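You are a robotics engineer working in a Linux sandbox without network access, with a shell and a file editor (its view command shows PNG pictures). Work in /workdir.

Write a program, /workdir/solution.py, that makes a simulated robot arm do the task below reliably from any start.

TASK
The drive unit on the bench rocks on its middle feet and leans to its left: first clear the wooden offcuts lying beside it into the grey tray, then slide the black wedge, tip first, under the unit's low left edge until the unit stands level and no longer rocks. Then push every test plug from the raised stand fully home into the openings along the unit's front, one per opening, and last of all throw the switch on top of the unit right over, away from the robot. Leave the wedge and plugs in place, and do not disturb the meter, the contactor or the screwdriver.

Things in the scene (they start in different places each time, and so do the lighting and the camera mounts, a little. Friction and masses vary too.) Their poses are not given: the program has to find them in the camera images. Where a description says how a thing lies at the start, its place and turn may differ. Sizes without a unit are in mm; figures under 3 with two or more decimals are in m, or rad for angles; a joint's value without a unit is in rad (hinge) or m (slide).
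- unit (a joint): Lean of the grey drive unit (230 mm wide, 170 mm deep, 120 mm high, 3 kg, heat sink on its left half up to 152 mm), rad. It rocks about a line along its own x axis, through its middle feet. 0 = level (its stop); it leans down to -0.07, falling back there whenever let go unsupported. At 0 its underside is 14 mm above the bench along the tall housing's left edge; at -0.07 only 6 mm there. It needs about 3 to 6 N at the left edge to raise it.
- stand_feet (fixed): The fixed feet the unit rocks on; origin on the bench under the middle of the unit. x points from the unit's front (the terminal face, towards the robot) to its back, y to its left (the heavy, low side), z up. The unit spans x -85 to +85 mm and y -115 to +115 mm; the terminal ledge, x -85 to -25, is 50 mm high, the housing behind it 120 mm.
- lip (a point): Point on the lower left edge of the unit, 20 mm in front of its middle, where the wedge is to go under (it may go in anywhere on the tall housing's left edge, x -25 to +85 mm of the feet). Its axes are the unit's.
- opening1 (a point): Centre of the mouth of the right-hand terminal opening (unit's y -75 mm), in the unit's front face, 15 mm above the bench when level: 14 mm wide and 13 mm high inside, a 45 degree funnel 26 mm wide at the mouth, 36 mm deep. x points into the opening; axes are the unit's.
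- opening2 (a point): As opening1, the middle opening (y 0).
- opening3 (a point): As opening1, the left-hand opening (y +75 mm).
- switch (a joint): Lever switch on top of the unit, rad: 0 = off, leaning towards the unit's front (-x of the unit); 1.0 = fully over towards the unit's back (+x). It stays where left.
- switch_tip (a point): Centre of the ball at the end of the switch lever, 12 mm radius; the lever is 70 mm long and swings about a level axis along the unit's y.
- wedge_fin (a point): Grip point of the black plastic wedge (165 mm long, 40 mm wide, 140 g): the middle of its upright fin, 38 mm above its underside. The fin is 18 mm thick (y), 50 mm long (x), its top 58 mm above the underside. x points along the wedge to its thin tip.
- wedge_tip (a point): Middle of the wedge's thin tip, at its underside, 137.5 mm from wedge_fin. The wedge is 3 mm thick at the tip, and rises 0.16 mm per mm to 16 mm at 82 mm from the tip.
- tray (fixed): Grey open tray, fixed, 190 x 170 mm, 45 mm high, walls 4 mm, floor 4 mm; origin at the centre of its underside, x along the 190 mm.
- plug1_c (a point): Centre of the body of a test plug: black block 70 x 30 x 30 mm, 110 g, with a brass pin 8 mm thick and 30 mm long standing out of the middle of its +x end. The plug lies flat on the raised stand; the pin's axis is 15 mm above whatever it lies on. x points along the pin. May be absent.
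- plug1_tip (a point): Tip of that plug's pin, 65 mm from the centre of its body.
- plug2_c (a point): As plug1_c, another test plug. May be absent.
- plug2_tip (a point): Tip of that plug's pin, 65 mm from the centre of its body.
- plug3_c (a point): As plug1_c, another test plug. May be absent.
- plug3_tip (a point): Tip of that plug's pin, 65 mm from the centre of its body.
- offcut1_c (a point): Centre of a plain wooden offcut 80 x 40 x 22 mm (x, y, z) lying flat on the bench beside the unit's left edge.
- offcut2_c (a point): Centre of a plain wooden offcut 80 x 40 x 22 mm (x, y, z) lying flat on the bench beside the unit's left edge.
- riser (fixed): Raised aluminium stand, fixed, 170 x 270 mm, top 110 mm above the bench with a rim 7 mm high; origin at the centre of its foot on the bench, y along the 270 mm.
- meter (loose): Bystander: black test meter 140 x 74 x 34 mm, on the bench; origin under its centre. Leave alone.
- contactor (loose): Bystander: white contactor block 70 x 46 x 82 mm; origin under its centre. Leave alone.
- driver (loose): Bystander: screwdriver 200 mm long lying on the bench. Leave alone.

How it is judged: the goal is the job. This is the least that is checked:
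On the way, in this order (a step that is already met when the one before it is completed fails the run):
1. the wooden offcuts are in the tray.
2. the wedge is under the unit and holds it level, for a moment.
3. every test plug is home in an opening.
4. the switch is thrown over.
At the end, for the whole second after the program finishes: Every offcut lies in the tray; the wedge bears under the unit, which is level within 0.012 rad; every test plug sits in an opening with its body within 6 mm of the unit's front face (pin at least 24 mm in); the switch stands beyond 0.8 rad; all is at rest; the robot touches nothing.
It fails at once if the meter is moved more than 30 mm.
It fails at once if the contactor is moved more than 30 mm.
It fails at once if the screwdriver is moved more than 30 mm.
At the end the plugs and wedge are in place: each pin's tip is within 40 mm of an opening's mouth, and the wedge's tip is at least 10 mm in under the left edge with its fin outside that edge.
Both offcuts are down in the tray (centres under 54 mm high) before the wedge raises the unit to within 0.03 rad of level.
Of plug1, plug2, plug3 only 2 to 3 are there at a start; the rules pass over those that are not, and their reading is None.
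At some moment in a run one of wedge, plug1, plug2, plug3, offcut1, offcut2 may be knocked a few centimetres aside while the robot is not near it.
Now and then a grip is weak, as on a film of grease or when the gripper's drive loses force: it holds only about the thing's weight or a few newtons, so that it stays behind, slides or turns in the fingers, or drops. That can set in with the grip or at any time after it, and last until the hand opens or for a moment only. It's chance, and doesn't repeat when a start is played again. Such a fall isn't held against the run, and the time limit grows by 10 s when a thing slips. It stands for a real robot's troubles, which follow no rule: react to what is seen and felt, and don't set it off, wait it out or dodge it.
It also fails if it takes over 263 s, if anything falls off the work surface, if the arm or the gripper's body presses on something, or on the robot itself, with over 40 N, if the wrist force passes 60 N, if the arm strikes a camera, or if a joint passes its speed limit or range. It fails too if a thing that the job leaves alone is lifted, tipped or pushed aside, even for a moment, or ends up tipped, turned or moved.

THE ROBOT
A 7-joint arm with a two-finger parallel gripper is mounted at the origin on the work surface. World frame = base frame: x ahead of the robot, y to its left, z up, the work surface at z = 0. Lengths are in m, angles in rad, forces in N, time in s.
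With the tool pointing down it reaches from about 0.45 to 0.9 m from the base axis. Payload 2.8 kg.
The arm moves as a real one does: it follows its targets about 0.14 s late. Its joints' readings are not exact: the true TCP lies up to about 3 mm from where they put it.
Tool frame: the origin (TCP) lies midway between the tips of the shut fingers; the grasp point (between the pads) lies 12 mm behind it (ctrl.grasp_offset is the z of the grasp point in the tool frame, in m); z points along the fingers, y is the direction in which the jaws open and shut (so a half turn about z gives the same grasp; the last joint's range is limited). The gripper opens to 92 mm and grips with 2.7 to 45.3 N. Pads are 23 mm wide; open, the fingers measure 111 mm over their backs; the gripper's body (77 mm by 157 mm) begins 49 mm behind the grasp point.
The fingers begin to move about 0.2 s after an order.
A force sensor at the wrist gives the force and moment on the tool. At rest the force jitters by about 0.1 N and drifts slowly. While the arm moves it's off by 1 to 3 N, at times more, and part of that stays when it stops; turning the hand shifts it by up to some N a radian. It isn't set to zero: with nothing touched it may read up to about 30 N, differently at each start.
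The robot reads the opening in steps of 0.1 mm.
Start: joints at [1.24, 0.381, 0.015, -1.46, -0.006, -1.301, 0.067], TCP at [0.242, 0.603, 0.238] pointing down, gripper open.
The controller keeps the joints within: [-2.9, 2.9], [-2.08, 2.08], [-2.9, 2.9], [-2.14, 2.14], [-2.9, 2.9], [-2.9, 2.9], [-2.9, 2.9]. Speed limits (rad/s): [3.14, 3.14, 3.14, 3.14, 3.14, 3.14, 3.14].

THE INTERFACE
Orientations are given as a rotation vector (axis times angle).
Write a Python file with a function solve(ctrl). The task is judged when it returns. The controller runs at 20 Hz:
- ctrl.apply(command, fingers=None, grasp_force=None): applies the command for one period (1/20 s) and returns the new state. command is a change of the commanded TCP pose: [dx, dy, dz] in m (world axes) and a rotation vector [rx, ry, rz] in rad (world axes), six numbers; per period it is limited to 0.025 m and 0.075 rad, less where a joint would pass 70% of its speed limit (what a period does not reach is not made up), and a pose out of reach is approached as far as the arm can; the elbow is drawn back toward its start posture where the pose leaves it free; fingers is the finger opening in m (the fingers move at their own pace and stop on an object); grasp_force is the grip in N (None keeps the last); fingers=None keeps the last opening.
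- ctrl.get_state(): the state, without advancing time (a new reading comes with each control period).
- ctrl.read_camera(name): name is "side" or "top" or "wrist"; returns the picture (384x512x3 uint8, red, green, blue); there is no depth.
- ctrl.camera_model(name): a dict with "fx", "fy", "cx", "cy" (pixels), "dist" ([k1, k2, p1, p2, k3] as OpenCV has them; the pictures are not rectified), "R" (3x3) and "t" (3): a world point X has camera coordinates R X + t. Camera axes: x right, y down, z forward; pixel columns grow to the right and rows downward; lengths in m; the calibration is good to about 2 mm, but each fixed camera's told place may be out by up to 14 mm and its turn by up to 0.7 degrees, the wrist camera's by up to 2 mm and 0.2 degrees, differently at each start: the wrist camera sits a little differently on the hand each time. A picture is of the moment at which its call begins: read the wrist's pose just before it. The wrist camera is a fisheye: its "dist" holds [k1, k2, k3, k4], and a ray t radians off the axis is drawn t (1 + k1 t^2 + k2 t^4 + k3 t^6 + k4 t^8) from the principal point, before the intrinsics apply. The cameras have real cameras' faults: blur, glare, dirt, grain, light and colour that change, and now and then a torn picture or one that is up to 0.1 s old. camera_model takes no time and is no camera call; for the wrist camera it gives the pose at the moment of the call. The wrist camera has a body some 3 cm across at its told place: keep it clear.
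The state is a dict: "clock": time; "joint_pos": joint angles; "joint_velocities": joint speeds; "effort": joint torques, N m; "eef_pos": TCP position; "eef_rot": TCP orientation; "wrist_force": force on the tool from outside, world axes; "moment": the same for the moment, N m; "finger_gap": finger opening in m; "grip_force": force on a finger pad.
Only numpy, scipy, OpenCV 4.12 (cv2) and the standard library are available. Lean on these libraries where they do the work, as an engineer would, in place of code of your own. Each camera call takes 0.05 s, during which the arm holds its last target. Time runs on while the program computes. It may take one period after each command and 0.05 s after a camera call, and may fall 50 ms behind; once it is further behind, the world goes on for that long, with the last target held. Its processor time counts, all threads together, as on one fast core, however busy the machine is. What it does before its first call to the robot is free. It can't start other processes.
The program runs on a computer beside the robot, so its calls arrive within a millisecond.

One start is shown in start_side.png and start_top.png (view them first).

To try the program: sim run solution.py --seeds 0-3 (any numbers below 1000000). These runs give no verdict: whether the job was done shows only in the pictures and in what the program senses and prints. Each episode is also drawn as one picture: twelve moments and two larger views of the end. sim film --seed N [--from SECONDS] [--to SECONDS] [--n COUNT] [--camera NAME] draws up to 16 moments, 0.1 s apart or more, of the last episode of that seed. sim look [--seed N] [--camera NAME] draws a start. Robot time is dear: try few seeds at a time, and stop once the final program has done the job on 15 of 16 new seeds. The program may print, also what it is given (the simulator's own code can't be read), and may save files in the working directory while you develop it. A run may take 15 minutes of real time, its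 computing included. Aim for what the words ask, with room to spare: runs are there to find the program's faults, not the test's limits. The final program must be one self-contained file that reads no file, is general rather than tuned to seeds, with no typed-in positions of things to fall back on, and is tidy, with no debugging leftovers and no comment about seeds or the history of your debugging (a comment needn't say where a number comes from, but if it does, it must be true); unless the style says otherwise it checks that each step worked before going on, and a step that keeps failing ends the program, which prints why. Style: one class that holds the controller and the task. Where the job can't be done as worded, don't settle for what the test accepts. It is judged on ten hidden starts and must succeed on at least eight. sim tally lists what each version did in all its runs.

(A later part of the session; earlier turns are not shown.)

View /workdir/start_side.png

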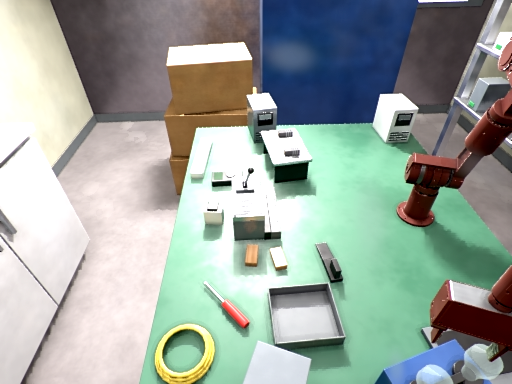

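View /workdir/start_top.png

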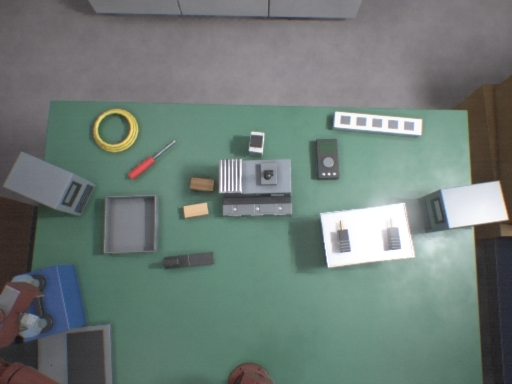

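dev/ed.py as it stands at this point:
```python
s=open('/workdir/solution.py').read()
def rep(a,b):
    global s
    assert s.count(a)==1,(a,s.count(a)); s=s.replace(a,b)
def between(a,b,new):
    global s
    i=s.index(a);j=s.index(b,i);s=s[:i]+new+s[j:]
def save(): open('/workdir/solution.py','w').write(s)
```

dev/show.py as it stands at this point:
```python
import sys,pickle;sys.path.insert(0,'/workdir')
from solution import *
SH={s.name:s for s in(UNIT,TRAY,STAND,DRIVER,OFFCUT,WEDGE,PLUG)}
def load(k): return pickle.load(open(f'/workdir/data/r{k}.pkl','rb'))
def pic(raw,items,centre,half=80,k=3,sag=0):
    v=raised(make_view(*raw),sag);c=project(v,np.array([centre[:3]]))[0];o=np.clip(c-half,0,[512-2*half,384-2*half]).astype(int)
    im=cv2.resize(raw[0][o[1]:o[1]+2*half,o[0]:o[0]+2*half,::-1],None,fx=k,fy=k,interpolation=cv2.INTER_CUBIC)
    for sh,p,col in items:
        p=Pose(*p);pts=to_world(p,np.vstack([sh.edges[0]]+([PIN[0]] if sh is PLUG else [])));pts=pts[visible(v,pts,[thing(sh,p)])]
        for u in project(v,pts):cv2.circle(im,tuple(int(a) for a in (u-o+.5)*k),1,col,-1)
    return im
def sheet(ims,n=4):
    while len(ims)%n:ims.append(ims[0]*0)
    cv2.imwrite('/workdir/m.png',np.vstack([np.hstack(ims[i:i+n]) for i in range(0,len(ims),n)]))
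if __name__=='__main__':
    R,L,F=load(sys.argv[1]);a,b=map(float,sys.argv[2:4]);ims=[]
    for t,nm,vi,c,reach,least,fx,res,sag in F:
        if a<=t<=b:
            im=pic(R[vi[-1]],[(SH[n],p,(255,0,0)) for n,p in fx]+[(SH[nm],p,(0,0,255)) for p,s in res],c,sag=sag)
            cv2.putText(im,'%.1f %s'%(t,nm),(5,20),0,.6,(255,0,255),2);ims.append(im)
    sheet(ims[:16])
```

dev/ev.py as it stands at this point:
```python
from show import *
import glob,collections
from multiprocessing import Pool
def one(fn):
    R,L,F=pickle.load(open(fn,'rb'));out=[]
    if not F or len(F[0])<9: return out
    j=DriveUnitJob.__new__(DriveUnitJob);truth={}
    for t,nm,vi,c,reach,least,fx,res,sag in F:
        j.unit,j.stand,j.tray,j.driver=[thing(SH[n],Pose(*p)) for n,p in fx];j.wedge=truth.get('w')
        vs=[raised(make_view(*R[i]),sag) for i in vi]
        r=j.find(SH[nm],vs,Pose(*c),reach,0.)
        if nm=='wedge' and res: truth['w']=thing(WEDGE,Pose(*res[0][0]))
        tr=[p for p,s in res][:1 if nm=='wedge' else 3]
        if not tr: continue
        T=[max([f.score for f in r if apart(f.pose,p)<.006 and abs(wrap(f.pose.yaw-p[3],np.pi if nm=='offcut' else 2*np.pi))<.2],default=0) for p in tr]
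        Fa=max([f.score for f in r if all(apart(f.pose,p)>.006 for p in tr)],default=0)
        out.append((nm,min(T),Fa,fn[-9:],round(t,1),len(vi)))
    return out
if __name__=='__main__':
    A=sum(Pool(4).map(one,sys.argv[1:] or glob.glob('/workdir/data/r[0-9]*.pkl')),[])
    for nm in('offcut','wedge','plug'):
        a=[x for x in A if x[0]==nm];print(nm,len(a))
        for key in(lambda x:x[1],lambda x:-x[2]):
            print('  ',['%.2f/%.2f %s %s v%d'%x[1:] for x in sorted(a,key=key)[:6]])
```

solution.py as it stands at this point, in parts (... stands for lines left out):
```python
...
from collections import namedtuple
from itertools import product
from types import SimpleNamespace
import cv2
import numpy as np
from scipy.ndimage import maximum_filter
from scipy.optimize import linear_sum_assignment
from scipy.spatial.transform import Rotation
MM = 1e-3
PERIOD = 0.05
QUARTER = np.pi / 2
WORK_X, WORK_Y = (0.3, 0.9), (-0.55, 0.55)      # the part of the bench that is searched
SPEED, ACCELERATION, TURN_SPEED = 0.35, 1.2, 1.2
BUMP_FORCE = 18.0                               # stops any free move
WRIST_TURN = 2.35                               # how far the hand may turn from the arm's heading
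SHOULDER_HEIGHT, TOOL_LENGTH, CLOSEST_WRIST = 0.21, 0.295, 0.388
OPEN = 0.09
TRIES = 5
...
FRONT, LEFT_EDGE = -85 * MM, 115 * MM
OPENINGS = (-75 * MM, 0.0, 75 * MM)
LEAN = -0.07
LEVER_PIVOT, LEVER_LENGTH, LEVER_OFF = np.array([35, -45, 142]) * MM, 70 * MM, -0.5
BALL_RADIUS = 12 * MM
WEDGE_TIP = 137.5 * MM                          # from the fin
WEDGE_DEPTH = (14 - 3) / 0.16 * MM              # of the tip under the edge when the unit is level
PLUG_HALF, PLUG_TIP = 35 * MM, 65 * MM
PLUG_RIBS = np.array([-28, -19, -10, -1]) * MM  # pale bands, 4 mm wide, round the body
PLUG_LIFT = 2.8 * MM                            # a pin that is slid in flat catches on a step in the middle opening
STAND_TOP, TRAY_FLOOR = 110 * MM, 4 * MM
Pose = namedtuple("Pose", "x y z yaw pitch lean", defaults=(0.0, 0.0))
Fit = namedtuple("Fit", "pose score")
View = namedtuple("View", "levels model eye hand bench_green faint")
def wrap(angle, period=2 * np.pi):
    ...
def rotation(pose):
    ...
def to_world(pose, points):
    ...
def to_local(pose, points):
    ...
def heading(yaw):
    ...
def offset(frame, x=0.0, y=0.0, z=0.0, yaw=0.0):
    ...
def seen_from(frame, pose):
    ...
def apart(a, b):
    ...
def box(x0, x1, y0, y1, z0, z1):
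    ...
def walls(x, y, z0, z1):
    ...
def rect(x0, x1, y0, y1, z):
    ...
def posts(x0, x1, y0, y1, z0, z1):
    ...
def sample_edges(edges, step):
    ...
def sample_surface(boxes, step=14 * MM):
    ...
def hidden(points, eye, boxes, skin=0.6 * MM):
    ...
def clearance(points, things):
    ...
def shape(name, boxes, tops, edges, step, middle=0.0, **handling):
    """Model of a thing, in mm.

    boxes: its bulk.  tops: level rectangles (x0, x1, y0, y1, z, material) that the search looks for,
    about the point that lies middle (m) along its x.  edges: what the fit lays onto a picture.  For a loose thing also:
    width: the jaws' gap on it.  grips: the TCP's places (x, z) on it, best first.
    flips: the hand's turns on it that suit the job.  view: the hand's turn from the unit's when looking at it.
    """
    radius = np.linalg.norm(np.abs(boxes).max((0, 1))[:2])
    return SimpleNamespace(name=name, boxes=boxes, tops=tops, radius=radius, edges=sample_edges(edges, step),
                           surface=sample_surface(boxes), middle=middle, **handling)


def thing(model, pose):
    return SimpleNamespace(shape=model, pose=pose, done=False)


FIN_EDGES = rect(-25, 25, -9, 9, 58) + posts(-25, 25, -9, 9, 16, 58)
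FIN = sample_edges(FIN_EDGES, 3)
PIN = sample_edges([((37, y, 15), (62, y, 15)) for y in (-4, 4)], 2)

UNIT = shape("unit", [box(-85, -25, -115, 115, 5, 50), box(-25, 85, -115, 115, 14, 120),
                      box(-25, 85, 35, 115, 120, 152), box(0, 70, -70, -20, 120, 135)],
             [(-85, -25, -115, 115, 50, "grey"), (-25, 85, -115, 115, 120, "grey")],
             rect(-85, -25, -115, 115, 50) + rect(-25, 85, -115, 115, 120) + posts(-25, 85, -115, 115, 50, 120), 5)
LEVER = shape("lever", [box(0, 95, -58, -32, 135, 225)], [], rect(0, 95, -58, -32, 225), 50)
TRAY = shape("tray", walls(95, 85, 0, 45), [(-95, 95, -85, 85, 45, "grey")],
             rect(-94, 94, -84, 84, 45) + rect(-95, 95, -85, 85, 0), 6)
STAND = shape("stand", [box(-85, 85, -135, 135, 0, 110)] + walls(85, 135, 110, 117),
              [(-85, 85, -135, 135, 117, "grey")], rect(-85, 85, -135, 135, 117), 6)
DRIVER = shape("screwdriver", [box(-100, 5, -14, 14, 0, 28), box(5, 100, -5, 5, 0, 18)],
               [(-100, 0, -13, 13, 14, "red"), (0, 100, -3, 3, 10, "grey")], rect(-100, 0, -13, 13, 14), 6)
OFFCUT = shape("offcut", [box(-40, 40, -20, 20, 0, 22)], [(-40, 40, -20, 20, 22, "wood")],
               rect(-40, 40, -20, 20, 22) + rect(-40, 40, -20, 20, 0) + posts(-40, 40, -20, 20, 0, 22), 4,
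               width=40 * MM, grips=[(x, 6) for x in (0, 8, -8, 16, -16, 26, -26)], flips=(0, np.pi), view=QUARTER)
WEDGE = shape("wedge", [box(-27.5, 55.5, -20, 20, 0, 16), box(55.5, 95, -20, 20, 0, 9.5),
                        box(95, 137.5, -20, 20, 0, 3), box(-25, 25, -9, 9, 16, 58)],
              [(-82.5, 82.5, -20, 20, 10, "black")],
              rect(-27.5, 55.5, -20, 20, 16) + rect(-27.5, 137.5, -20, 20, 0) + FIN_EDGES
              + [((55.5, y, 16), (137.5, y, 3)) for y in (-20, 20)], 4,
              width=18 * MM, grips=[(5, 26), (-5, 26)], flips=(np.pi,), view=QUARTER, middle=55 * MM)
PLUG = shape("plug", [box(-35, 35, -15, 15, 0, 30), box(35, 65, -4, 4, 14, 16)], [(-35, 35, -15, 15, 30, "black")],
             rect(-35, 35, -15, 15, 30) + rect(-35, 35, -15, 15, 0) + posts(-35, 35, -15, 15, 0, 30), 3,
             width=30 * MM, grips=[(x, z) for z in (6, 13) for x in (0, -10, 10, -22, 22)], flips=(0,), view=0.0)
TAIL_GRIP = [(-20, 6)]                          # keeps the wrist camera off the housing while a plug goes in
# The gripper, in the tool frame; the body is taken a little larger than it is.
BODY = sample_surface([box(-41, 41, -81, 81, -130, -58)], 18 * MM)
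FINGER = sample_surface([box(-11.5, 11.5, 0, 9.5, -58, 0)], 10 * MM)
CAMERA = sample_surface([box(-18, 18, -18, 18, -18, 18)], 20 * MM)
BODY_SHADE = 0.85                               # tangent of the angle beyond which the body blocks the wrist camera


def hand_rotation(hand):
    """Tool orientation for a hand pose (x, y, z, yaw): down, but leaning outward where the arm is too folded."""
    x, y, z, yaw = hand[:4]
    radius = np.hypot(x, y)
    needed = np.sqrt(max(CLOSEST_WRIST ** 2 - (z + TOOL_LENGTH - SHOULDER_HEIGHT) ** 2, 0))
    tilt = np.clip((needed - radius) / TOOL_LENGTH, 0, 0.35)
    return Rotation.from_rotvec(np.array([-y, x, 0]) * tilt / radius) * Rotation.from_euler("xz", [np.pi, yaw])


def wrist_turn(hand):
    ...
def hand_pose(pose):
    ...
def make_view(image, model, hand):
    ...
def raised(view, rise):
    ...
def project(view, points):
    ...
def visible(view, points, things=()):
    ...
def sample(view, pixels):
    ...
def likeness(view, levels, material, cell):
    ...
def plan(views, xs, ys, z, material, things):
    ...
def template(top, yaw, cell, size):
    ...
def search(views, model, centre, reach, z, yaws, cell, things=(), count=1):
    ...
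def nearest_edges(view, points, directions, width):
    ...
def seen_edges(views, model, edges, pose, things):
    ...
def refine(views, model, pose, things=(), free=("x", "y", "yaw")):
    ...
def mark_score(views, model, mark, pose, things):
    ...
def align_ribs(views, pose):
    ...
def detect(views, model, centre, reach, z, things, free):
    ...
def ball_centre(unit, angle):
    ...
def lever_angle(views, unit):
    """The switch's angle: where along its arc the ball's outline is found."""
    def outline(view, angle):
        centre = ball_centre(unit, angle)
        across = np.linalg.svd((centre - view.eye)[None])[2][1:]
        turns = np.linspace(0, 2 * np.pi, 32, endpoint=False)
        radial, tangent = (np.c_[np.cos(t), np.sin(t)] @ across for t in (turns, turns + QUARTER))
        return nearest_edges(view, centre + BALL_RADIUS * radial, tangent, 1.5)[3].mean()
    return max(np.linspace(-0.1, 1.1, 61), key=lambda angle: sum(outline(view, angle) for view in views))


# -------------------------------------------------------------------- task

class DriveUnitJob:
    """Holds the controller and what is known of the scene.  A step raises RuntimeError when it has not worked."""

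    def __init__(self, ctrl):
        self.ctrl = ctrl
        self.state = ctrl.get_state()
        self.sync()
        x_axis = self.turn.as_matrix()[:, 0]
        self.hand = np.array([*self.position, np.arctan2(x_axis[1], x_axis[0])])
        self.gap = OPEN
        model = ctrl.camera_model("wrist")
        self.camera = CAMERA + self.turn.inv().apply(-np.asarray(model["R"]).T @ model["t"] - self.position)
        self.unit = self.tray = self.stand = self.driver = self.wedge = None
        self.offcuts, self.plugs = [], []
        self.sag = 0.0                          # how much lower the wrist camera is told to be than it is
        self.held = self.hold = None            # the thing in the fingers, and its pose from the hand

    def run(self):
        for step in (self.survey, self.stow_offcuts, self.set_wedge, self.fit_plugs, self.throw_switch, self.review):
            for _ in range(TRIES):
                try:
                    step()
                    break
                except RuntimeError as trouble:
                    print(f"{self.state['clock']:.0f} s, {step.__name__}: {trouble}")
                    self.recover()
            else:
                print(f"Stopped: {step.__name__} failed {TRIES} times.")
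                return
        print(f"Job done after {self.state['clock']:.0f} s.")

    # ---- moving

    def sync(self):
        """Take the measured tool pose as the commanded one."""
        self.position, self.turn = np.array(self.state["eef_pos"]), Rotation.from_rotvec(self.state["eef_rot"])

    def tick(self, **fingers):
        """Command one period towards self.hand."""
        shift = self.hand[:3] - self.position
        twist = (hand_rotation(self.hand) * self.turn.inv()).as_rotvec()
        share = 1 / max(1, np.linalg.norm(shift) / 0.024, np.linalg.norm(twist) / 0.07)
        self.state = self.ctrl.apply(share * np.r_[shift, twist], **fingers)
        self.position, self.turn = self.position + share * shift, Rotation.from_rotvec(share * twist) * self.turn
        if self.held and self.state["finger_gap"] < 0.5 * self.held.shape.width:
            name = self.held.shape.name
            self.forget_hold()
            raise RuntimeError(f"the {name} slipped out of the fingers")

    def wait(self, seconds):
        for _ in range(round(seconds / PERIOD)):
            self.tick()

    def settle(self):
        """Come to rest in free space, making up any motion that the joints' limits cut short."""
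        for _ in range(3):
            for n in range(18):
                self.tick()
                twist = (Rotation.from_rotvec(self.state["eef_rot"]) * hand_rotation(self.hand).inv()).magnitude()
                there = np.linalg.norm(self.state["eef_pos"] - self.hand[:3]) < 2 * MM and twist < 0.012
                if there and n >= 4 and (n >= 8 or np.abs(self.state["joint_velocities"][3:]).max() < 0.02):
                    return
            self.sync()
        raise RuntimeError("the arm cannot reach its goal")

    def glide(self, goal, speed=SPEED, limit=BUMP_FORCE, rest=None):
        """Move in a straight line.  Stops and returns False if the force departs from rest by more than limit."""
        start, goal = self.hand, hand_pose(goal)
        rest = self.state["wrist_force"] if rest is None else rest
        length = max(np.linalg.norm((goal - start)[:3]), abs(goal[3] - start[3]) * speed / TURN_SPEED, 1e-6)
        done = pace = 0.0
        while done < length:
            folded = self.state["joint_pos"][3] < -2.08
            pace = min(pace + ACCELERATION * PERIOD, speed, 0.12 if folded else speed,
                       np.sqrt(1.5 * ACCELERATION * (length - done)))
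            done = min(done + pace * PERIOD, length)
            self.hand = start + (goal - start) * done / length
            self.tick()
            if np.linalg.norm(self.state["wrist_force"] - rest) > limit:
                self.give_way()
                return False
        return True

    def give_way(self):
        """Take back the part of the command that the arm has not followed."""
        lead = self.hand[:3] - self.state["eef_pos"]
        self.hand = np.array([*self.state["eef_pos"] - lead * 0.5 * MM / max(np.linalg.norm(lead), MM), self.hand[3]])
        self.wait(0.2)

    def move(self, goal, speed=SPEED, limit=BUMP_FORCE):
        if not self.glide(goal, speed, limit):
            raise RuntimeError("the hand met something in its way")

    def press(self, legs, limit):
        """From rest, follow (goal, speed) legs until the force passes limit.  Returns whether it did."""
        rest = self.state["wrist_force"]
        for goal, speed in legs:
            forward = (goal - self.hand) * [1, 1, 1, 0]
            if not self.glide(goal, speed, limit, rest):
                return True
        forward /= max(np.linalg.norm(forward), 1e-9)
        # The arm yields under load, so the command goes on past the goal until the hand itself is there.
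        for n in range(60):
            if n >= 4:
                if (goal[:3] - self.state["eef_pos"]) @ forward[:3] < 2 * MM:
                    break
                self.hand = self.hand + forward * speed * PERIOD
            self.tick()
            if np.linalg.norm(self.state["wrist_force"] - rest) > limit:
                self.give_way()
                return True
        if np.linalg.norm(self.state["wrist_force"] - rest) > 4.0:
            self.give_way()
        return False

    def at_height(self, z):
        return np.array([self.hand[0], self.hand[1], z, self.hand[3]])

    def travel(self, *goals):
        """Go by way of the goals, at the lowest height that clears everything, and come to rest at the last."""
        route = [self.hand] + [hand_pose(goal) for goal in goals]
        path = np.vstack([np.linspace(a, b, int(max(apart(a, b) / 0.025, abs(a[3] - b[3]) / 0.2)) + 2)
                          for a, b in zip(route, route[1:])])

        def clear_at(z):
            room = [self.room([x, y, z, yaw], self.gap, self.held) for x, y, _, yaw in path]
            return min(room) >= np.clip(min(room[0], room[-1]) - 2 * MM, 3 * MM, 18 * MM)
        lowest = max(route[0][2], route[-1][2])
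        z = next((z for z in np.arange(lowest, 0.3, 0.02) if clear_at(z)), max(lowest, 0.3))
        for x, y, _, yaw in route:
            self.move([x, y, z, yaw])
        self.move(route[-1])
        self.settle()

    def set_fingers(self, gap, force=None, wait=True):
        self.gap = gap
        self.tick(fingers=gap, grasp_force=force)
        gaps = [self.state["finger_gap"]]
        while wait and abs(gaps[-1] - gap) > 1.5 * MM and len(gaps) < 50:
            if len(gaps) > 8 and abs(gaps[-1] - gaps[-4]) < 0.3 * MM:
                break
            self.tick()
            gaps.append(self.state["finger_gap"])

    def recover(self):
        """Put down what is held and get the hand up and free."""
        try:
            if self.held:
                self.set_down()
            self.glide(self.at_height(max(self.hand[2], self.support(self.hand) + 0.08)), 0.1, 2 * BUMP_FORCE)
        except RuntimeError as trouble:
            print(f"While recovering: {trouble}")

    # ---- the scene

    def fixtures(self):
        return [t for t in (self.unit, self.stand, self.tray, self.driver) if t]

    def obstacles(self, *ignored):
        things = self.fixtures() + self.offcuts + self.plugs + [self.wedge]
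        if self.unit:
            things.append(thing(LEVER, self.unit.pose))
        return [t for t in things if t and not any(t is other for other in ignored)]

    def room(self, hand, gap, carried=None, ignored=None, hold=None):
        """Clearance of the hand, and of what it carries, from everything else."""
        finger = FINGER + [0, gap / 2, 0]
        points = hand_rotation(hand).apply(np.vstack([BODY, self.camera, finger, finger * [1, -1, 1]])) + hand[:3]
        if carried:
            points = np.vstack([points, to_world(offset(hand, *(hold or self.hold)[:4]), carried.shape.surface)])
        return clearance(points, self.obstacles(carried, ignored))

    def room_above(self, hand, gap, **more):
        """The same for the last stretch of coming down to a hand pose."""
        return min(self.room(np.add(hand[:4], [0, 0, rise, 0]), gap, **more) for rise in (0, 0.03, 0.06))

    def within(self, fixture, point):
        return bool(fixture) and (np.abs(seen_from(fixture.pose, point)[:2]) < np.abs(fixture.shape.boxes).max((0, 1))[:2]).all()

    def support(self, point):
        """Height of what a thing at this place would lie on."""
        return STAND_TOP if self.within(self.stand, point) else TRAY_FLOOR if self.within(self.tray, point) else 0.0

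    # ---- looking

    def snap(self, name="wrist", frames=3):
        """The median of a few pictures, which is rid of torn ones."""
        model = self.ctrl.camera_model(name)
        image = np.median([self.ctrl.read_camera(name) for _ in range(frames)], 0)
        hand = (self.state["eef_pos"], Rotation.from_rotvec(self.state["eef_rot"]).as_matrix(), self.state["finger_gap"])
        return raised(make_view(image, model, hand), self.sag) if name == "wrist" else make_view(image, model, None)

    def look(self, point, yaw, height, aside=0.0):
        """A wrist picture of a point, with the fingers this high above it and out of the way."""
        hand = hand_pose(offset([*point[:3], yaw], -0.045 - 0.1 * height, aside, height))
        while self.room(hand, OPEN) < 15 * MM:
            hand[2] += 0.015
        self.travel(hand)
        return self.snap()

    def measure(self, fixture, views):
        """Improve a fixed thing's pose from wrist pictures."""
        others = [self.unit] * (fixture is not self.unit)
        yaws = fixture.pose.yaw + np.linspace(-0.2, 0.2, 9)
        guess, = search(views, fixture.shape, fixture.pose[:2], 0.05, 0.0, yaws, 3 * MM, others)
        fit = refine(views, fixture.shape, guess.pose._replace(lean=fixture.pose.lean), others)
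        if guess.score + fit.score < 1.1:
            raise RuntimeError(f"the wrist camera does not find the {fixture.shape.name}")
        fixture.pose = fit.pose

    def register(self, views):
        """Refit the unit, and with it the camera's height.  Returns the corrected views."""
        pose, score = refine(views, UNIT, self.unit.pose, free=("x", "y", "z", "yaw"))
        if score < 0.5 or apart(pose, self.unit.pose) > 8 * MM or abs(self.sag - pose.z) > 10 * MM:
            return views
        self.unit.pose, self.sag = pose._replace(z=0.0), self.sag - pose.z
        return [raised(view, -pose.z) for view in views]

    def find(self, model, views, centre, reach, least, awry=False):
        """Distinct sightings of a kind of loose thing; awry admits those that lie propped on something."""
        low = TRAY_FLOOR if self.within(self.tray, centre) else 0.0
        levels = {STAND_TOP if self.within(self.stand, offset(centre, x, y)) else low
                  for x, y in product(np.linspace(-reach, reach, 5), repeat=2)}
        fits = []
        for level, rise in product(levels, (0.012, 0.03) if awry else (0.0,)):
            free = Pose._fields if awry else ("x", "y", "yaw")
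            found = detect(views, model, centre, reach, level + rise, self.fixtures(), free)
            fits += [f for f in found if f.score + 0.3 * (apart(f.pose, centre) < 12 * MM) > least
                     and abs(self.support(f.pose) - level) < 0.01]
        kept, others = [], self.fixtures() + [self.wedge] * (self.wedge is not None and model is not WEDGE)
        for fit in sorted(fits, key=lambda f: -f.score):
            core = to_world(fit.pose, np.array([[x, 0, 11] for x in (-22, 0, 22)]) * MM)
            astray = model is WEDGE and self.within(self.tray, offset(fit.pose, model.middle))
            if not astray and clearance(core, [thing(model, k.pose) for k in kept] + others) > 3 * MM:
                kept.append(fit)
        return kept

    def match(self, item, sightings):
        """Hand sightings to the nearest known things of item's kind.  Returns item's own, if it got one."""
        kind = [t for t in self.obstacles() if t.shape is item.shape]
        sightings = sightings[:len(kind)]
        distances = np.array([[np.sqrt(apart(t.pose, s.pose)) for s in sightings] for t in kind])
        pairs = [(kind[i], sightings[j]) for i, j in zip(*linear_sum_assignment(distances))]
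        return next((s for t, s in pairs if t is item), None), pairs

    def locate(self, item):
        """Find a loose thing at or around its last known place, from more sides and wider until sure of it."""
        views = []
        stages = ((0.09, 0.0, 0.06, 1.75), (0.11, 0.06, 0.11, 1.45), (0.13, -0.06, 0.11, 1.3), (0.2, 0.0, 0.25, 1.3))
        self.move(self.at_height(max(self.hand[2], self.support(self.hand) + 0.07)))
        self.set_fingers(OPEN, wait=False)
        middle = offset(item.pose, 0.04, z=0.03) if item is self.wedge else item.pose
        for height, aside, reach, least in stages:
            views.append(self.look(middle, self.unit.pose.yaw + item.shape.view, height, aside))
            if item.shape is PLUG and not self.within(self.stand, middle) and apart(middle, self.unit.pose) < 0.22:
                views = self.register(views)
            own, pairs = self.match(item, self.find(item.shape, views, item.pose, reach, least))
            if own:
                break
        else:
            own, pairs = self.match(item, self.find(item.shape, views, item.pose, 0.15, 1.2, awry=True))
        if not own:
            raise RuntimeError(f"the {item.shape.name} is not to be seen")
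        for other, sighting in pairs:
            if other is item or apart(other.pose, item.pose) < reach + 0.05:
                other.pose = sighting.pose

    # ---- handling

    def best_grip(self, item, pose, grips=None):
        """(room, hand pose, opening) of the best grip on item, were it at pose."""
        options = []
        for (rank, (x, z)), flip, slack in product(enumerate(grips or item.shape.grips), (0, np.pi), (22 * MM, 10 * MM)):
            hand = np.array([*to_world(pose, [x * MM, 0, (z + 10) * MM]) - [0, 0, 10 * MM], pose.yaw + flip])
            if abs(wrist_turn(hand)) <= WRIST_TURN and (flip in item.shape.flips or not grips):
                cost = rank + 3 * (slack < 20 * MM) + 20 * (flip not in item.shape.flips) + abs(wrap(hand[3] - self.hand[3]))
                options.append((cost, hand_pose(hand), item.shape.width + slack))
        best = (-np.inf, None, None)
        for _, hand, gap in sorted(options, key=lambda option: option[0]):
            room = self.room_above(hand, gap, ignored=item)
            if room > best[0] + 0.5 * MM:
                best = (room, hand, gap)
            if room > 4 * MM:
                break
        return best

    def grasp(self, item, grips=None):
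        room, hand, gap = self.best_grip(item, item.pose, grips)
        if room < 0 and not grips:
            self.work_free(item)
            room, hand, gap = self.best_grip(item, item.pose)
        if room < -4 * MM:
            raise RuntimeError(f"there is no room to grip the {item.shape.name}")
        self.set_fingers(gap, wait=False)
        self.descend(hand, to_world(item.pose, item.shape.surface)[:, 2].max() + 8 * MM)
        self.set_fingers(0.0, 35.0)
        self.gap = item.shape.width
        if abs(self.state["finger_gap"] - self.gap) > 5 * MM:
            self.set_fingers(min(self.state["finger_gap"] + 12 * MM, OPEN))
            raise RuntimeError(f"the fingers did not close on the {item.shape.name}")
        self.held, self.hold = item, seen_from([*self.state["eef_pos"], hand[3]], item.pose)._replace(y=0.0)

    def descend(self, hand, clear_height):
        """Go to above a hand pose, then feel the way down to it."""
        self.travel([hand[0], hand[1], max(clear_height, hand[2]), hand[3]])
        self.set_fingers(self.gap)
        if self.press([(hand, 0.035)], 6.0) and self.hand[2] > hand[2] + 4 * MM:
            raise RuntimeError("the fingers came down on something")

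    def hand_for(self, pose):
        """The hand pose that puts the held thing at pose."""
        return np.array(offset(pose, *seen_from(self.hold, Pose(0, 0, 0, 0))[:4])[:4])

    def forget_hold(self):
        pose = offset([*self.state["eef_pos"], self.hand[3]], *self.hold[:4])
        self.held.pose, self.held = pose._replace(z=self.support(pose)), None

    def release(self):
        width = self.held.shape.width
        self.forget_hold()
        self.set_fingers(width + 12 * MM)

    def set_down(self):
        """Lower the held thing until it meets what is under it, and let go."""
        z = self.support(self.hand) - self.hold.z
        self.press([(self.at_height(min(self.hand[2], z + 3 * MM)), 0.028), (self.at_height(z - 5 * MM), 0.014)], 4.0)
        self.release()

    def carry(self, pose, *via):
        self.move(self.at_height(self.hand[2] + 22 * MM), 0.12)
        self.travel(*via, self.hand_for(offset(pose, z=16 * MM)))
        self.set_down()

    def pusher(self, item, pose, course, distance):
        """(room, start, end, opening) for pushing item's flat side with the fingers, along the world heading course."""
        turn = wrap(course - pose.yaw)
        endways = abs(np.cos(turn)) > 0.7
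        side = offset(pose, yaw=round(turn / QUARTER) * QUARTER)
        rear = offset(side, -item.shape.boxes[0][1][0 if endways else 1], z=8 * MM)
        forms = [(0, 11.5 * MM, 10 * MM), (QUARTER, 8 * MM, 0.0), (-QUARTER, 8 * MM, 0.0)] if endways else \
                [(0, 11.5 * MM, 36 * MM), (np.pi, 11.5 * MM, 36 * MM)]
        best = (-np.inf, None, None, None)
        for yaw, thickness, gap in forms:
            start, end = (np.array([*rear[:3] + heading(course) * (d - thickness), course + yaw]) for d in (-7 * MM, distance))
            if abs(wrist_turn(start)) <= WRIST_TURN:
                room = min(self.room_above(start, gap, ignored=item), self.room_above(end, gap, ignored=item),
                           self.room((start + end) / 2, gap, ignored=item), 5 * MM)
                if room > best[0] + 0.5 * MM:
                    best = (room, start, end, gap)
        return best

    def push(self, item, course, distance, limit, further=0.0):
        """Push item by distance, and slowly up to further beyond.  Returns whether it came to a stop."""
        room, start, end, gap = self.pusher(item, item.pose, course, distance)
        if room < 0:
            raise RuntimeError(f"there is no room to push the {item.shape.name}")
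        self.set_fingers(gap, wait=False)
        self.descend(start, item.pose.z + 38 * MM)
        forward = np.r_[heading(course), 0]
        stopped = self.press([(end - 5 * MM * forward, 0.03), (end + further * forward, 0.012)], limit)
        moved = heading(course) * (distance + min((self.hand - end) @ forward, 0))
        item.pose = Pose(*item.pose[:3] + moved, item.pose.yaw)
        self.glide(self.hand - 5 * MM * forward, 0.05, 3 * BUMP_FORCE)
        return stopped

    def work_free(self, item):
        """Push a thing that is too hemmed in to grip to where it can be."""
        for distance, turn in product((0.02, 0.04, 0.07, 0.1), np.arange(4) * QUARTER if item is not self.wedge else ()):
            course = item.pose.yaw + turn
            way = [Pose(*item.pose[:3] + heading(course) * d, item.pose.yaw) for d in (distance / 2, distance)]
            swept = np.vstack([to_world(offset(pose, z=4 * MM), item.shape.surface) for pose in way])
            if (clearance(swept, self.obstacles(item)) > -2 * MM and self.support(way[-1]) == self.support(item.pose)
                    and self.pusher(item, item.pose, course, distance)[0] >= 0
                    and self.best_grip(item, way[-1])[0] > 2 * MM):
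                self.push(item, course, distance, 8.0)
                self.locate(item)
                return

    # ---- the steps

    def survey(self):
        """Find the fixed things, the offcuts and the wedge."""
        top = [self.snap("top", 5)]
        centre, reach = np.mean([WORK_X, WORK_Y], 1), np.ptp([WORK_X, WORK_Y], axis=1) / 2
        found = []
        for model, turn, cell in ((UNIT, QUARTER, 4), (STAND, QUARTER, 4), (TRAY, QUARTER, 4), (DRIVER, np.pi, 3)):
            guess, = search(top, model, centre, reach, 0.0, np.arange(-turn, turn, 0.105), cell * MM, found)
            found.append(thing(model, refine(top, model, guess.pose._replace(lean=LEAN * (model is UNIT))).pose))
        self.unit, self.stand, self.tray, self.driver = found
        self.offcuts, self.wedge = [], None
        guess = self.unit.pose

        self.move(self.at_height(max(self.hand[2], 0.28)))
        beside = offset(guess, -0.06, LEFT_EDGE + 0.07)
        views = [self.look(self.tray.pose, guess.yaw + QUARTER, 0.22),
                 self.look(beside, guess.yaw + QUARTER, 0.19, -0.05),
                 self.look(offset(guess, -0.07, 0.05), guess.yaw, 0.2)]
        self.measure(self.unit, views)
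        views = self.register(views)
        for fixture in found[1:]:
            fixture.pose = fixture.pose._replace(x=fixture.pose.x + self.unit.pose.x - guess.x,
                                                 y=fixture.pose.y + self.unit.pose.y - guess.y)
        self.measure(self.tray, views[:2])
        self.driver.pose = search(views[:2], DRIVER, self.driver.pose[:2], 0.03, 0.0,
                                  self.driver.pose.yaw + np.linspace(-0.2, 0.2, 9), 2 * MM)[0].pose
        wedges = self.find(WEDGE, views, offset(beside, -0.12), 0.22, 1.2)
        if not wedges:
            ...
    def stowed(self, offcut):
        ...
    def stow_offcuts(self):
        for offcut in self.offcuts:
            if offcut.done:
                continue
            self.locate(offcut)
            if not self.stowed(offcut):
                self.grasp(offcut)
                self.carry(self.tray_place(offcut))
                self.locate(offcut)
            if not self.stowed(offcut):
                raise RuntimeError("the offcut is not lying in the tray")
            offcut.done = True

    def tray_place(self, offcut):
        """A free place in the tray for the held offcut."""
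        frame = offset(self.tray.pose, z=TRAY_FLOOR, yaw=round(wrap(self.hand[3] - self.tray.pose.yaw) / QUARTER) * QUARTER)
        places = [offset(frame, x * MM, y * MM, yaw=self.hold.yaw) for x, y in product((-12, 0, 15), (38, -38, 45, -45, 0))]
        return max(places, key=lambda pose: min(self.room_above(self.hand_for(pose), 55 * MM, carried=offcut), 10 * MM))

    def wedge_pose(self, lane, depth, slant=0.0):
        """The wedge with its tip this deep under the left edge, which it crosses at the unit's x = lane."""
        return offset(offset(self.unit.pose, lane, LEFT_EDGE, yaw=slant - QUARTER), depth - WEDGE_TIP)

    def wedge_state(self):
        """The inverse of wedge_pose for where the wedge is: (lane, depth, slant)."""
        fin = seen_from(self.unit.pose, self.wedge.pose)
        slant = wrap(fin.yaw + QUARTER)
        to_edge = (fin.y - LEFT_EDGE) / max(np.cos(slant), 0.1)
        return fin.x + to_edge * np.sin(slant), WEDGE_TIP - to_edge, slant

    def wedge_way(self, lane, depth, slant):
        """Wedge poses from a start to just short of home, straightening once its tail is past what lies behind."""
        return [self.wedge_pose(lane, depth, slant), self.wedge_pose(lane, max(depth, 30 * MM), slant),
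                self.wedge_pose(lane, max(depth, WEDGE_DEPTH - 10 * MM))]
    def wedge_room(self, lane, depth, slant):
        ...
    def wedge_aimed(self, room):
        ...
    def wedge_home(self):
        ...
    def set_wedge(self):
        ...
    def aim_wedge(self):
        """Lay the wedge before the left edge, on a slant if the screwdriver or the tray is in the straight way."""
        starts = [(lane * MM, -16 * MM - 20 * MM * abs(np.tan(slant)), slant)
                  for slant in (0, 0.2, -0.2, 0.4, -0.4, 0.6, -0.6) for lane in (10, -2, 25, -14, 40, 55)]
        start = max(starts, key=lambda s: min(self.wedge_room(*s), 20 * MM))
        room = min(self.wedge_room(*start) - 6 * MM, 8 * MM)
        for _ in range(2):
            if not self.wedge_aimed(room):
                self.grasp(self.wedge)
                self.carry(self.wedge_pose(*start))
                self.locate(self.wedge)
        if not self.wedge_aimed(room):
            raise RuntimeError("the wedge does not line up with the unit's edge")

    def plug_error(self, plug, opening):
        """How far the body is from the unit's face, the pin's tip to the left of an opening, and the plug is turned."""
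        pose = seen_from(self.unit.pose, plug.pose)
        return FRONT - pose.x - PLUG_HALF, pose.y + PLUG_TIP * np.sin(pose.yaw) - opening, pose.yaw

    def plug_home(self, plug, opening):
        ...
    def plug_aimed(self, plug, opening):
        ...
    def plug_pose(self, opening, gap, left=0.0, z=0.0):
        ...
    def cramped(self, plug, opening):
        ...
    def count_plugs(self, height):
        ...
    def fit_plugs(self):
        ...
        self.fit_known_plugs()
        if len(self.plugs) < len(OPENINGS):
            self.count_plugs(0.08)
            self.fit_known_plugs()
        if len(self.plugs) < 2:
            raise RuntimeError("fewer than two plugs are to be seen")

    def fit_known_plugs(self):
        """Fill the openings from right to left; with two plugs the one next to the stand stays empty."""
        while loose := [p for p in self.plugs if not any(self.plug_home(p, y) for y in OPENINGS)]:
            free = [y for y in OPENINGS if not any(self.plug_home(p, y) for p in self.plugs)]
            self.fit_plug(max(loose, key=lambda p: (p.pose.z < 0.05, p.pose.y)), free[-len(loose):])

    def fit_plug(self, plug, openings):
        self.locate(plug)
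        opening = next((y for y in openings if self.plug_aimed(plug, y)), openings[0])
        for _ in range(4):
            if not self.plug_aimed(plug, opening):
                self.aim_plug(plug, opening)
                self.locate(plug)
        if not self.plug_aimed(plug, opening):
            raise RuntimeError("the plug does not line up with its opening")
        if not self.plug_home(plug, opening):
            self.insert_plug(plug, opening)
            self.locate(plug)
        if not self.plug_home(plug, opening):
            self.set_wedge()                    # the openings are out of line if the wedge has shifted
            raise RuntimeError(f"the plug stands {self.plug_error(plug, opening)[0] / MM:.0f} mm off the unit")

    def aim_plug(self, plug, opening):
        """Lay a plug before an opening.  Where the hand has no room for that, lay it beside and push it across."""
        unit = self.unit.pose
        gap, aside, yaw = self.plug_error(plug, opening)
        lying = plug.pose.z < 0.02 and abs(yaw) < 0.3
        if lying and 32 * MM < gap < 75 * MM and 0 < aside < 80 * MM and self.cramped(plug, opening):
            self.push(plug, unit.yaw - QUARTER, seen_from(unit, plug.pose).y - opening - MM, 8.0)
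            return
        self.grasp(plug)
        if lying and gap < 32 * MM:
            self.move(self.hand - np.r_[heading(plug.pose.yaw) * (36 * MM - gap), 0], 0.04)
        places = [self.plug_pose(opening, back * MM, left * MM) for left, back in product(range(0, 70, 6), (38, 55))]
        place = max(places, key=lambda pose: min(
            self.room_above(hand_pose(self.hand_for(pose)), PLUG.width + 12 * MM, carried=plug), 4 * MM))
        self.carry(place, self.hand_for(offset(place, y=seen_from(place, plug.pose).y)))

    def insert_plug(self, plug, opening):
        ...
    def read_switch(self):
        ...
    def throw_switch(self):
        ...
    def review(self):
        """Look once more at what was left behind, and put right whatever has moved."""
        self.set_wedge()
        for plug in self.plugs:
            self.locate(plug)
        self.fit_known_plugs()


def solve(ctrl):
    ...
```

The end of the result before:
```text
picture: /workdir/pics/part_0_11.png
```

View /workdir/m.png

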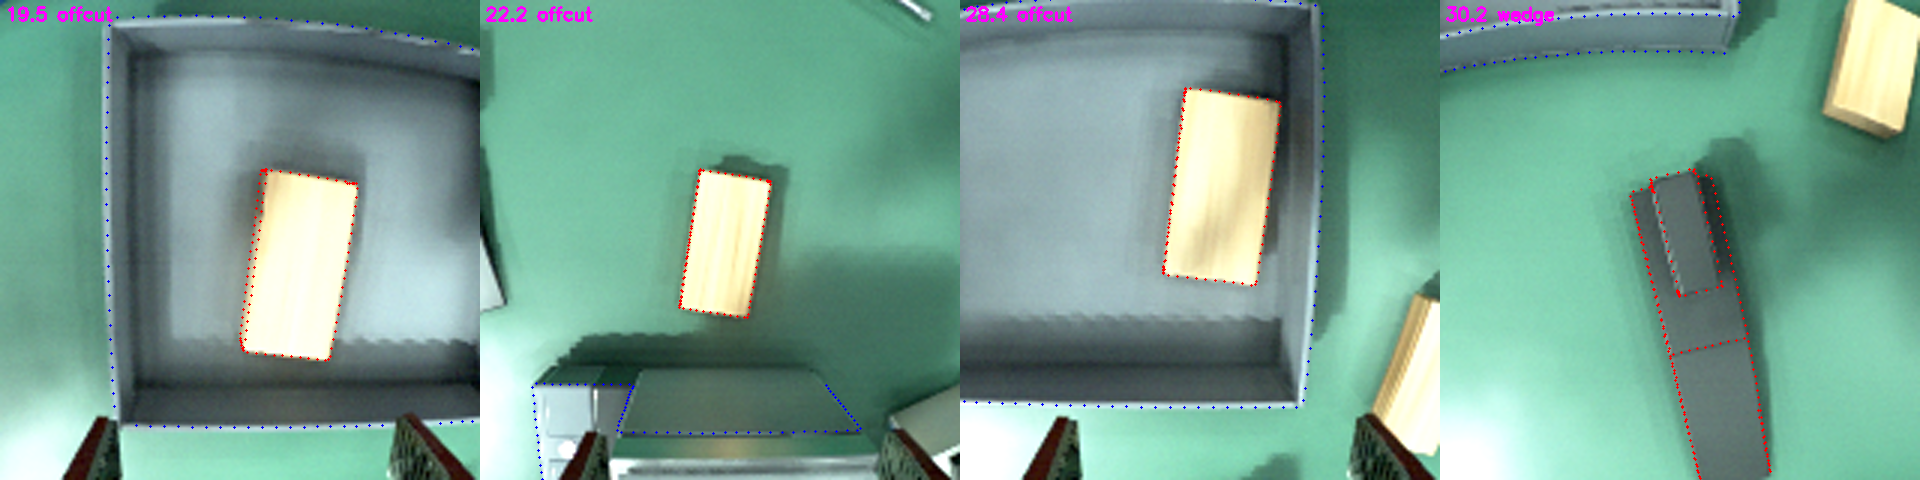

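```bash
cd /workdir/dev; python3 - <<'E'
from ed import *
rep("[box(-100, 5, -14, 14, 0, 28), box(5, 100, -5, 5, 0, 18)]","[box(-103, 5, -16, 16, 0, 30), box(5, 103, -7, 7, 0, 20)]")
rep('''def hand_rotation(hand):
    """Tool orientation for a hand pose (x, y, z, yaw): down, but leaning outward where the arm is too folded."""''',
'''def hand_rotation(hand, heel):
    """Tool orientation for a hand pose (x, y, z, yaw): down, heeled over towards the camera's side by heel, and
    leaning outward where the arm would be too folded."""''')
rep('Rotation.from_euler("xz", [np.pi, yaw])','Rotation.from_euler("xyz", [np.pi, heel, yaw])')
rep("        self.gap = OPEN\n","        self.gap, self.heel = OPEN, 0.0\n")
rep("twist = (hand_rotation(self.hand) *","twist = (hand_rotation(self.hand, self.heel) *")
between('    def settle','    def glide','''    def settle(self, rest):
        """Come to rest in free space, making up any motion that the joints' limits cut short."""
        goal = hand_rotation(self.hand, self.heel)
        for _ in range(3):
            for n in range(18):
                self.tick()
                if np.linalg.norm(self.state["wrist_force"] - rest) > 0.6 * BUMP_FORCE:
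                    self.give_way()
                    raise RuntimeError("the hand met something in its way")
                twist = (Rotation.from_rotvec(self.state["eef_rot"]) * goal.inv()).magnitude()
                there = np.linalg.norm(self.state["eef_pos"] - self.hand[:3]) < 2 * MM and twist < 0.012
                if there and n >= 4 and (n >= 8 or np.abs(self.state["joint_velocities"][3:]).max() < 0.02):
                    return
            self.sync()
        raise RuntimeError("the arm cannot reach its goal")

''')
between('    def travel','    def set_fingers','''    def route_height(self, route, margin, ceiling=0.3):
        """The lowest height, up to ceiling, at which the hand and its load clear everything along a route."""
        path = np.vstack([np.linspace(a, b, int(max(apart(a, b) / 0.02, abs(a[3] - b[3]) / 0.15)) + 2)
                          for a, b in zip(route, route[1:])])
        lowest = max(route[0][2], route[-1][2])
        for z in np.arange(lowest, ceiling, 0.015):
            def room(hand):
                return self.room([hand[0], hand[1], z, hand[3]], self.gap, self.held)
            needed = np.clip(min(room(path[0]), room(path[-1])) - 2 * MM, 3 * MM, margin)
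            if all(room(hand) >= needed for hand in path):
                return z
        return max(lowest, ceiling)

    def travel(self, *goals, speed=SPEED, margin=18 * MM):
        """Go by way of the goals, as low as is safe, and come to rest at the last."""
        route = [self.hand] + [hand_pose(goal) for goal in goals]
        z = self.route_height(route, margin)
        for x, y, _, yaw in route:
            self.move([x, y, z, yaw], speed)
        rest = self.state["wrist_force"]
        self.move(route[-1], speed)
        self.settle(rest)

''')
rep('''            self.glide(self.at_height(max(self.hand[2], self.support(self.hand) + 0.08)), 0.1, 2 * BUMP_FORCE)
''','''            self.glide(self.at_height(max(self.hand[2], self.support(self.hand) + 0.08)), 0.1, 2 * BUMP_FORCE)
            if self.heel:
                self.right_hand()
''')
rep('''    # ---- the scene
''','''    def right_hand(self):
        """Rise clear of everything and take the heel off the hand."""
        self.glide(self.at_height(0.16), limit=2 * BUMP_FORCE)
        self.heel = 0.0
        self.wait(0.4)

    # ---- the scene
''')
rep("def room(self, hand, gap, carried=None, ignored=None, hold=None):","def room(self, hand, gap, carried=None, ignored=None, heel=0.0):")
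rep("points = hand_rotation(hand).apply(","points = hand_rotation(hand, heel).apply(")
rep("*(hold or self.hold)[:4]","*self.hold[:4]")
between('    def carry','    def pusher','''    def carry(self, pose, *ways):
        """Take the held thing to pose by the lowest of the ways (lists of its poses en route) and set it down."""
        lift, speed, margin = self.held.shape.carriage
        self.move(self.at_height(self.hand[2] + lift), 0.1)
        best, lowest = None, 0.31
        for way in ways or [[]]:
            goals = [hand_pose(self.hand_for(offset(p, z=min(lift, 16 * MM)))) for p in (*way, pose)]
            z = self.route_height([self.hand, *goals], margin, lowest) if len(ways) > 1 else 0.0
            if best is None or z < lowest:
                best, lowest = goals, z
        self.travel(*best, speed=speed, margin=margin)
        self.set_down()

''')
rep("flips=(0, np.pi), view=QUARTER)","flips=(0, np.pi), view=QUARTER,\n               carriage=(22 * MM, 0.25, 18 * MM))")
rep("view=QUARTER, middle=55 * MM)","view=QUARTER, middle=55 * MM,\n              carriage=(8 * MM, 0.1, 8 * MM))     # low and slow, or it would topple if it fell")
rep("flips=(0,), view=0.0)","flips=(0,), view=0.0,\n             carriage=(22 * MM, 0.25, 18 * MM))")
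rep('''when looking at it.
''','''when looking at it.
    carriage: the least lift, the speed and the clearance with which it is carried (m, m/s, m).
''')
rep("self.carry(place, self.hand_for(offset(place, y=seen_from(place, plug.pose).y)))","self.carry(place, [offset(place, y=seen_from(place, plug.pose).y)])")
rep("self.carry(self.wedge_pose(*start))","self.carry(self.wedge_pose(*start), [], *self.wedge_detours())")
rep('''    def plug_error(''','''    def wedge_detours(self):
        """Ways that take the wedge's tip round the unit's front left corner."""
        tip = seen_from(self.unit.pose, offset(self.wedge.pose, WEDGE_TIP))
        for slant in (0, 0.3, -0.3, 0.6, -0.6, 0.9):
            outside = LEFT_EDGE + 14 * MM + 20 * MM * abs(np.sin(slant))
            yield [offset(offset(self.unit.pose, x, outside, yaw=slant - QUARTER), -WEDGE_TIP)
                   for x in (min(tip.x, FRONT - 35 * MM), FRONT)]

    def plug_error(''')
between('    def work_free','    # ---- the steps','''    def work_free(self, item):
        """With the fingertips on its top, drag a thing that is too hemmed in to grip to where it can be."""
        top, gap = to_world(item.pose, [0, 0, item.shape.boxes[0][1][2]]), 8 * MM
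        stances = [(hand_pose([*top + [0, 0, 12 * MM * heel], self.unit.pose.yaw + turn]), heel)
                   for heel in (0.0, 0.2, 0.35) for turn in np.array([0, 2, -2, 1.7, 2.3]) * QUARTER / 2]
        hand, heel = max(stances, key=lambda s: min(self.room_above(s[0], gap, ignored=item, heel=s[1]), 4 * MM))
        for distance, course in product((0.02, 0.04, 0.07, 0.1, 0.13), np.arange(16) * QUARTER / 4):
            shifts = [heading(item.pose.yaw + course) * distance * share for share in (0.25, 0.5, 0.75, 1)]
            way = [Pose(*item.pose[:3] + shift, item.pose.yaw) for shift in shifts]
            swept = np.vstack([to_world(offset(pose, z=2 * MM), item.shape.surface) for pose in way])
            if (clearance(swept, self.obstacles(item)) > 0 and abs(self.support(way[-1]) - item.pose.z) < 0.05
                    and all(self.room(hand + np.r_[s, 0], gap, ignored=item, heel=heel) > 0 for s in shifts)
                    and self.best_grip(item, way[-1])[0] > 3 * MM):
                break
        else:
            return
        self.set_fingers(gap, wait=False)
        self.travel([*hand[:2], max(0.16, hand[2] + 0.02), hand[3]])
        self.heel = heel
        self.wait(0.5)
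        self.move(hand + [0, 0, 10 * MM, 0], 0.1)
        self.wait(0.4)
        rest = self.state["wrist_force"]
        self.press([(hand - [0, 0, 6 * MM, 0], 0.014)], 3.0)
        steps = round(distance / MM)
        for n in range(-8, steps + 8):
            felt = self.state["wrist_force"] - rest
            if np.linalg.norm(felt) > 1.5 * BUMP_FORCE:
                break
            self.hand = self.hand + np.r_[shifts[-1][:2] / steps * (0 <= n < steps), 0.015 * MM * (felt[2] - 6.0), 0]
            self.tick()
        self.give_way()
        self.right_hand()
        item.pose = way[-1]
        self.locate(item)

''')
rep("if room < 0 and not grips:","if room < 0 and not grips and item is not self.wedge:")
rep('''            offcut.done = True

''','''            offcut.done = True
        self.count_offcuts()

    def count_offcuts(self):
        """Check that both offcuts show in the tray at once, so that one is not taken for the other."""
        views = []
        for aside in (0.0, 0.07, -0.07):
            views.append(self.look(self.tray.pose, self.unit.pose.yaw + QUARTER, 0.14, aside))
            sightings = self.find(OFFCUT, views, self.tray.pose, 0.11, 1.5)
            if len(sightings) >= 2:
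                break
        else:
            sightings = self.find(OFFCUT, views, self.tray.pose, 0.11, 1.3, awry=True)
        pairs = self.match(OFFCUT, sightings)
        for offcut in self.offcuts:
            offcut.done = False
        for offcut, sighting in pairs:
            offcut.pose = sighting.pose
            offcut.done = self.stowed(offcut)
        if not all(offcut.done for offcut in self.offcuts):
            raise RuntimeError("the tray does not hold both offcuts")

''')
between('    def match','    def locate','''    def match(self, model, sightings):
        """Pair sightings with the nearest known things of their kind."""
        kind = [t for t in self.obstacles() if t.shape is model]
        distances = np.array([[np.sqrt(apart(t.pose, s.pose)) for s in sightings[:len(kind)]] for t in kind])
        return [(kind[i], sightings[j]) for i, j in zip(*linear_sum_assignment(distances))]

''')
between('''            own, pairs = self.match(item, self.find(item.shape, views, item.pose, reach''','    # ---- handling','''            pairs = self.match(item.shape, self.find(item.shape, views, item.pose, reach, least))
            if any(other is item for other, _ in pairs):
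                break
        else:
            pairs = self.match(item.shape, self.find(item.shape, views, item.pose, 0.15, 1.4, awry=True))
        if not any(other is item for other, _ in pairs):
            raise RuntimeError(f"the {item.shape.name} is not to be seen")
        for other, sighting in pairs:
            if other is item or apart(other.pose, sighting.pose) < 0.1:
                other.pose = sighting.pose

''')
rep("(0.11, 0.06, 0.11, 1.45), (0.13, -0.06, 0.11, 1.3), (0.2, 0.0, 0.25, 1.3))","(0.11, 0.06, 0.11, 1.55), (0.13, -0.06, 0.11, 1.45), (0.2, 0.0, 0.25, 1.45))")
between('    def fit_known_plugs','    def fit_plug(','''    def fit_known_plugs(self):
        while loose := [p for p in self.plugs if not any(self.plug_home(p, y) for y in OPENINGS)]:
            plug = max(loose, key=lambda p: (p.pose.z < 0.05, p.pose.y))
            # From the left, so as not to carry a plug over another; but a cramped opening needs its neighbour empty.
            free = [y for y in OPENINGS[::-1] if not any(self.plug_home(p, y) for p in self.plugs)][:len(loose)]
            self.fit_plug(plug, sorted(free, key=lambda y: not self.cramped(plug, y)))

''')
rep('''        self.set_wedge()
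        for plug in self.plugs:''','''        self.stow_offcuts()
        self.set_wedge()
        for plug in self.plugs:''')
save()
E
cat > wp.py <<'E'
from show import *
import glob,time
for fn in sorted(glob.glob('/workdir/data/r[0-9]*.pkl')):
    R,L,F=pickle.load(open(fn,'rb'))
    if len(F[0])<9: continue
    t,nm,vi,c,reach,least,fx,res,sag=F[0]
    j=DriveUnitJob.__new__(DriveUnitJob);j.offcuts=j.plugs=[];j.camera=CAMERA+[.083,-.018,-.143]
    j.unit,j.stand,j.tray,j.driver=[thing(SH[n],Pose(*p)) for n,p in fx];j.wedge=thing(WEDGE,Pose(*res[0][0]))
    j.hand=np.array([.5,.2,.1,1.5]);room,j.hand,_=j.best_grip(j.wedge,j.wedge.pose);j.held=j.wedge;j.hold=seen_from(j.hand,j.wedge.pose);j.gap=.018;j.hand[2]+=.008
    starts = [(lane * MM, -16 * MM - 20 * MM * abs(np.tan(slant)), slant) for slant in (0, 0.2, -0.2, 0.4, -0.4, 0.6, -0.6) for lane in (10, -2, 25, -14, 40, 55)]
    start = max(starts, key=lambda s: min(j.wedge_room(*s), 20 * MM));pose=j.wedge_pose(*start);t=time.time()
    print(fn[-9:],np.round(start,3),round(j.wedge_room(*start),3),[round(1e3*(j.route_height([j.hand]+[hand_pose(j.hand_for(offset(p,z=.008))) for p in (*w,pose)],.008)-.026)) for w in [[],*j.wedge_detours()]],round(time.time()-t,1))
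E
OMP_NUM_THREADS=1 python3 wp.py
```

```text
11703.pkl [-0.002 -0.03   0.6  ] 0.022 [53, 53, 8, 53, 8, 158, 8] 0.4
14130.pkl [ 0.01  -0.016  0.   ] 0.039 [158, 53, 68, 53, 53, 158, 158] 0.4
17337.pkl [ 0.01  -0.016  0.   ] 0.049 [158, 53, 53, 53, 53, 8, 158] 0.3
19751.pkl [ 0.01  -0.016  0.   ] 0.075 [8, 8, 8, 8, 53, 8, 158] 0.2
50684.pkl [ 0.01  -0.016  0.   ] 0.053 [158, 8, 8, 8, 53, 8, 158] 0.3
r6157.pkl [ 0.025 -0.016  0.   ] 0.022 [158, 53, 53, 53, 158, 158, 158] 0.6
67339.pkl [ 0.01  -0.016  0.   ] 0.092 [8, 8, 8, 8, 53, 8, 158] 0.2
78292.pkl [ 0.01  -0.016  0.   ] 0.057 [8, 8, 8, 8, 53, 8, 158] 0.2
78296.pkl [ 0.01  -0.016  0.   ] 0.076 [8, 8, 8, 8, 53, 8, 158] 0.2
89303.pkl [ 0.01  -0.016  0.   ] 0.112 [158, 8, 8, 8, 53, 8, 158] 0.3
r9464.pkl [ 0.01  -0.016  0.   ] 0.057 [158, 8, 53, 8, 53, 8, 158] 0.3
98366.pkl [ 0.01  -0.016  0.   ] 0.072 [53, 8, 8, 8, 53, 8, 158] 0.2
99090.pkl [ 0.01  -0.016  0.   ] 0.06 [158, 8, 8, 8, 53, 8, 158] 0.3
```

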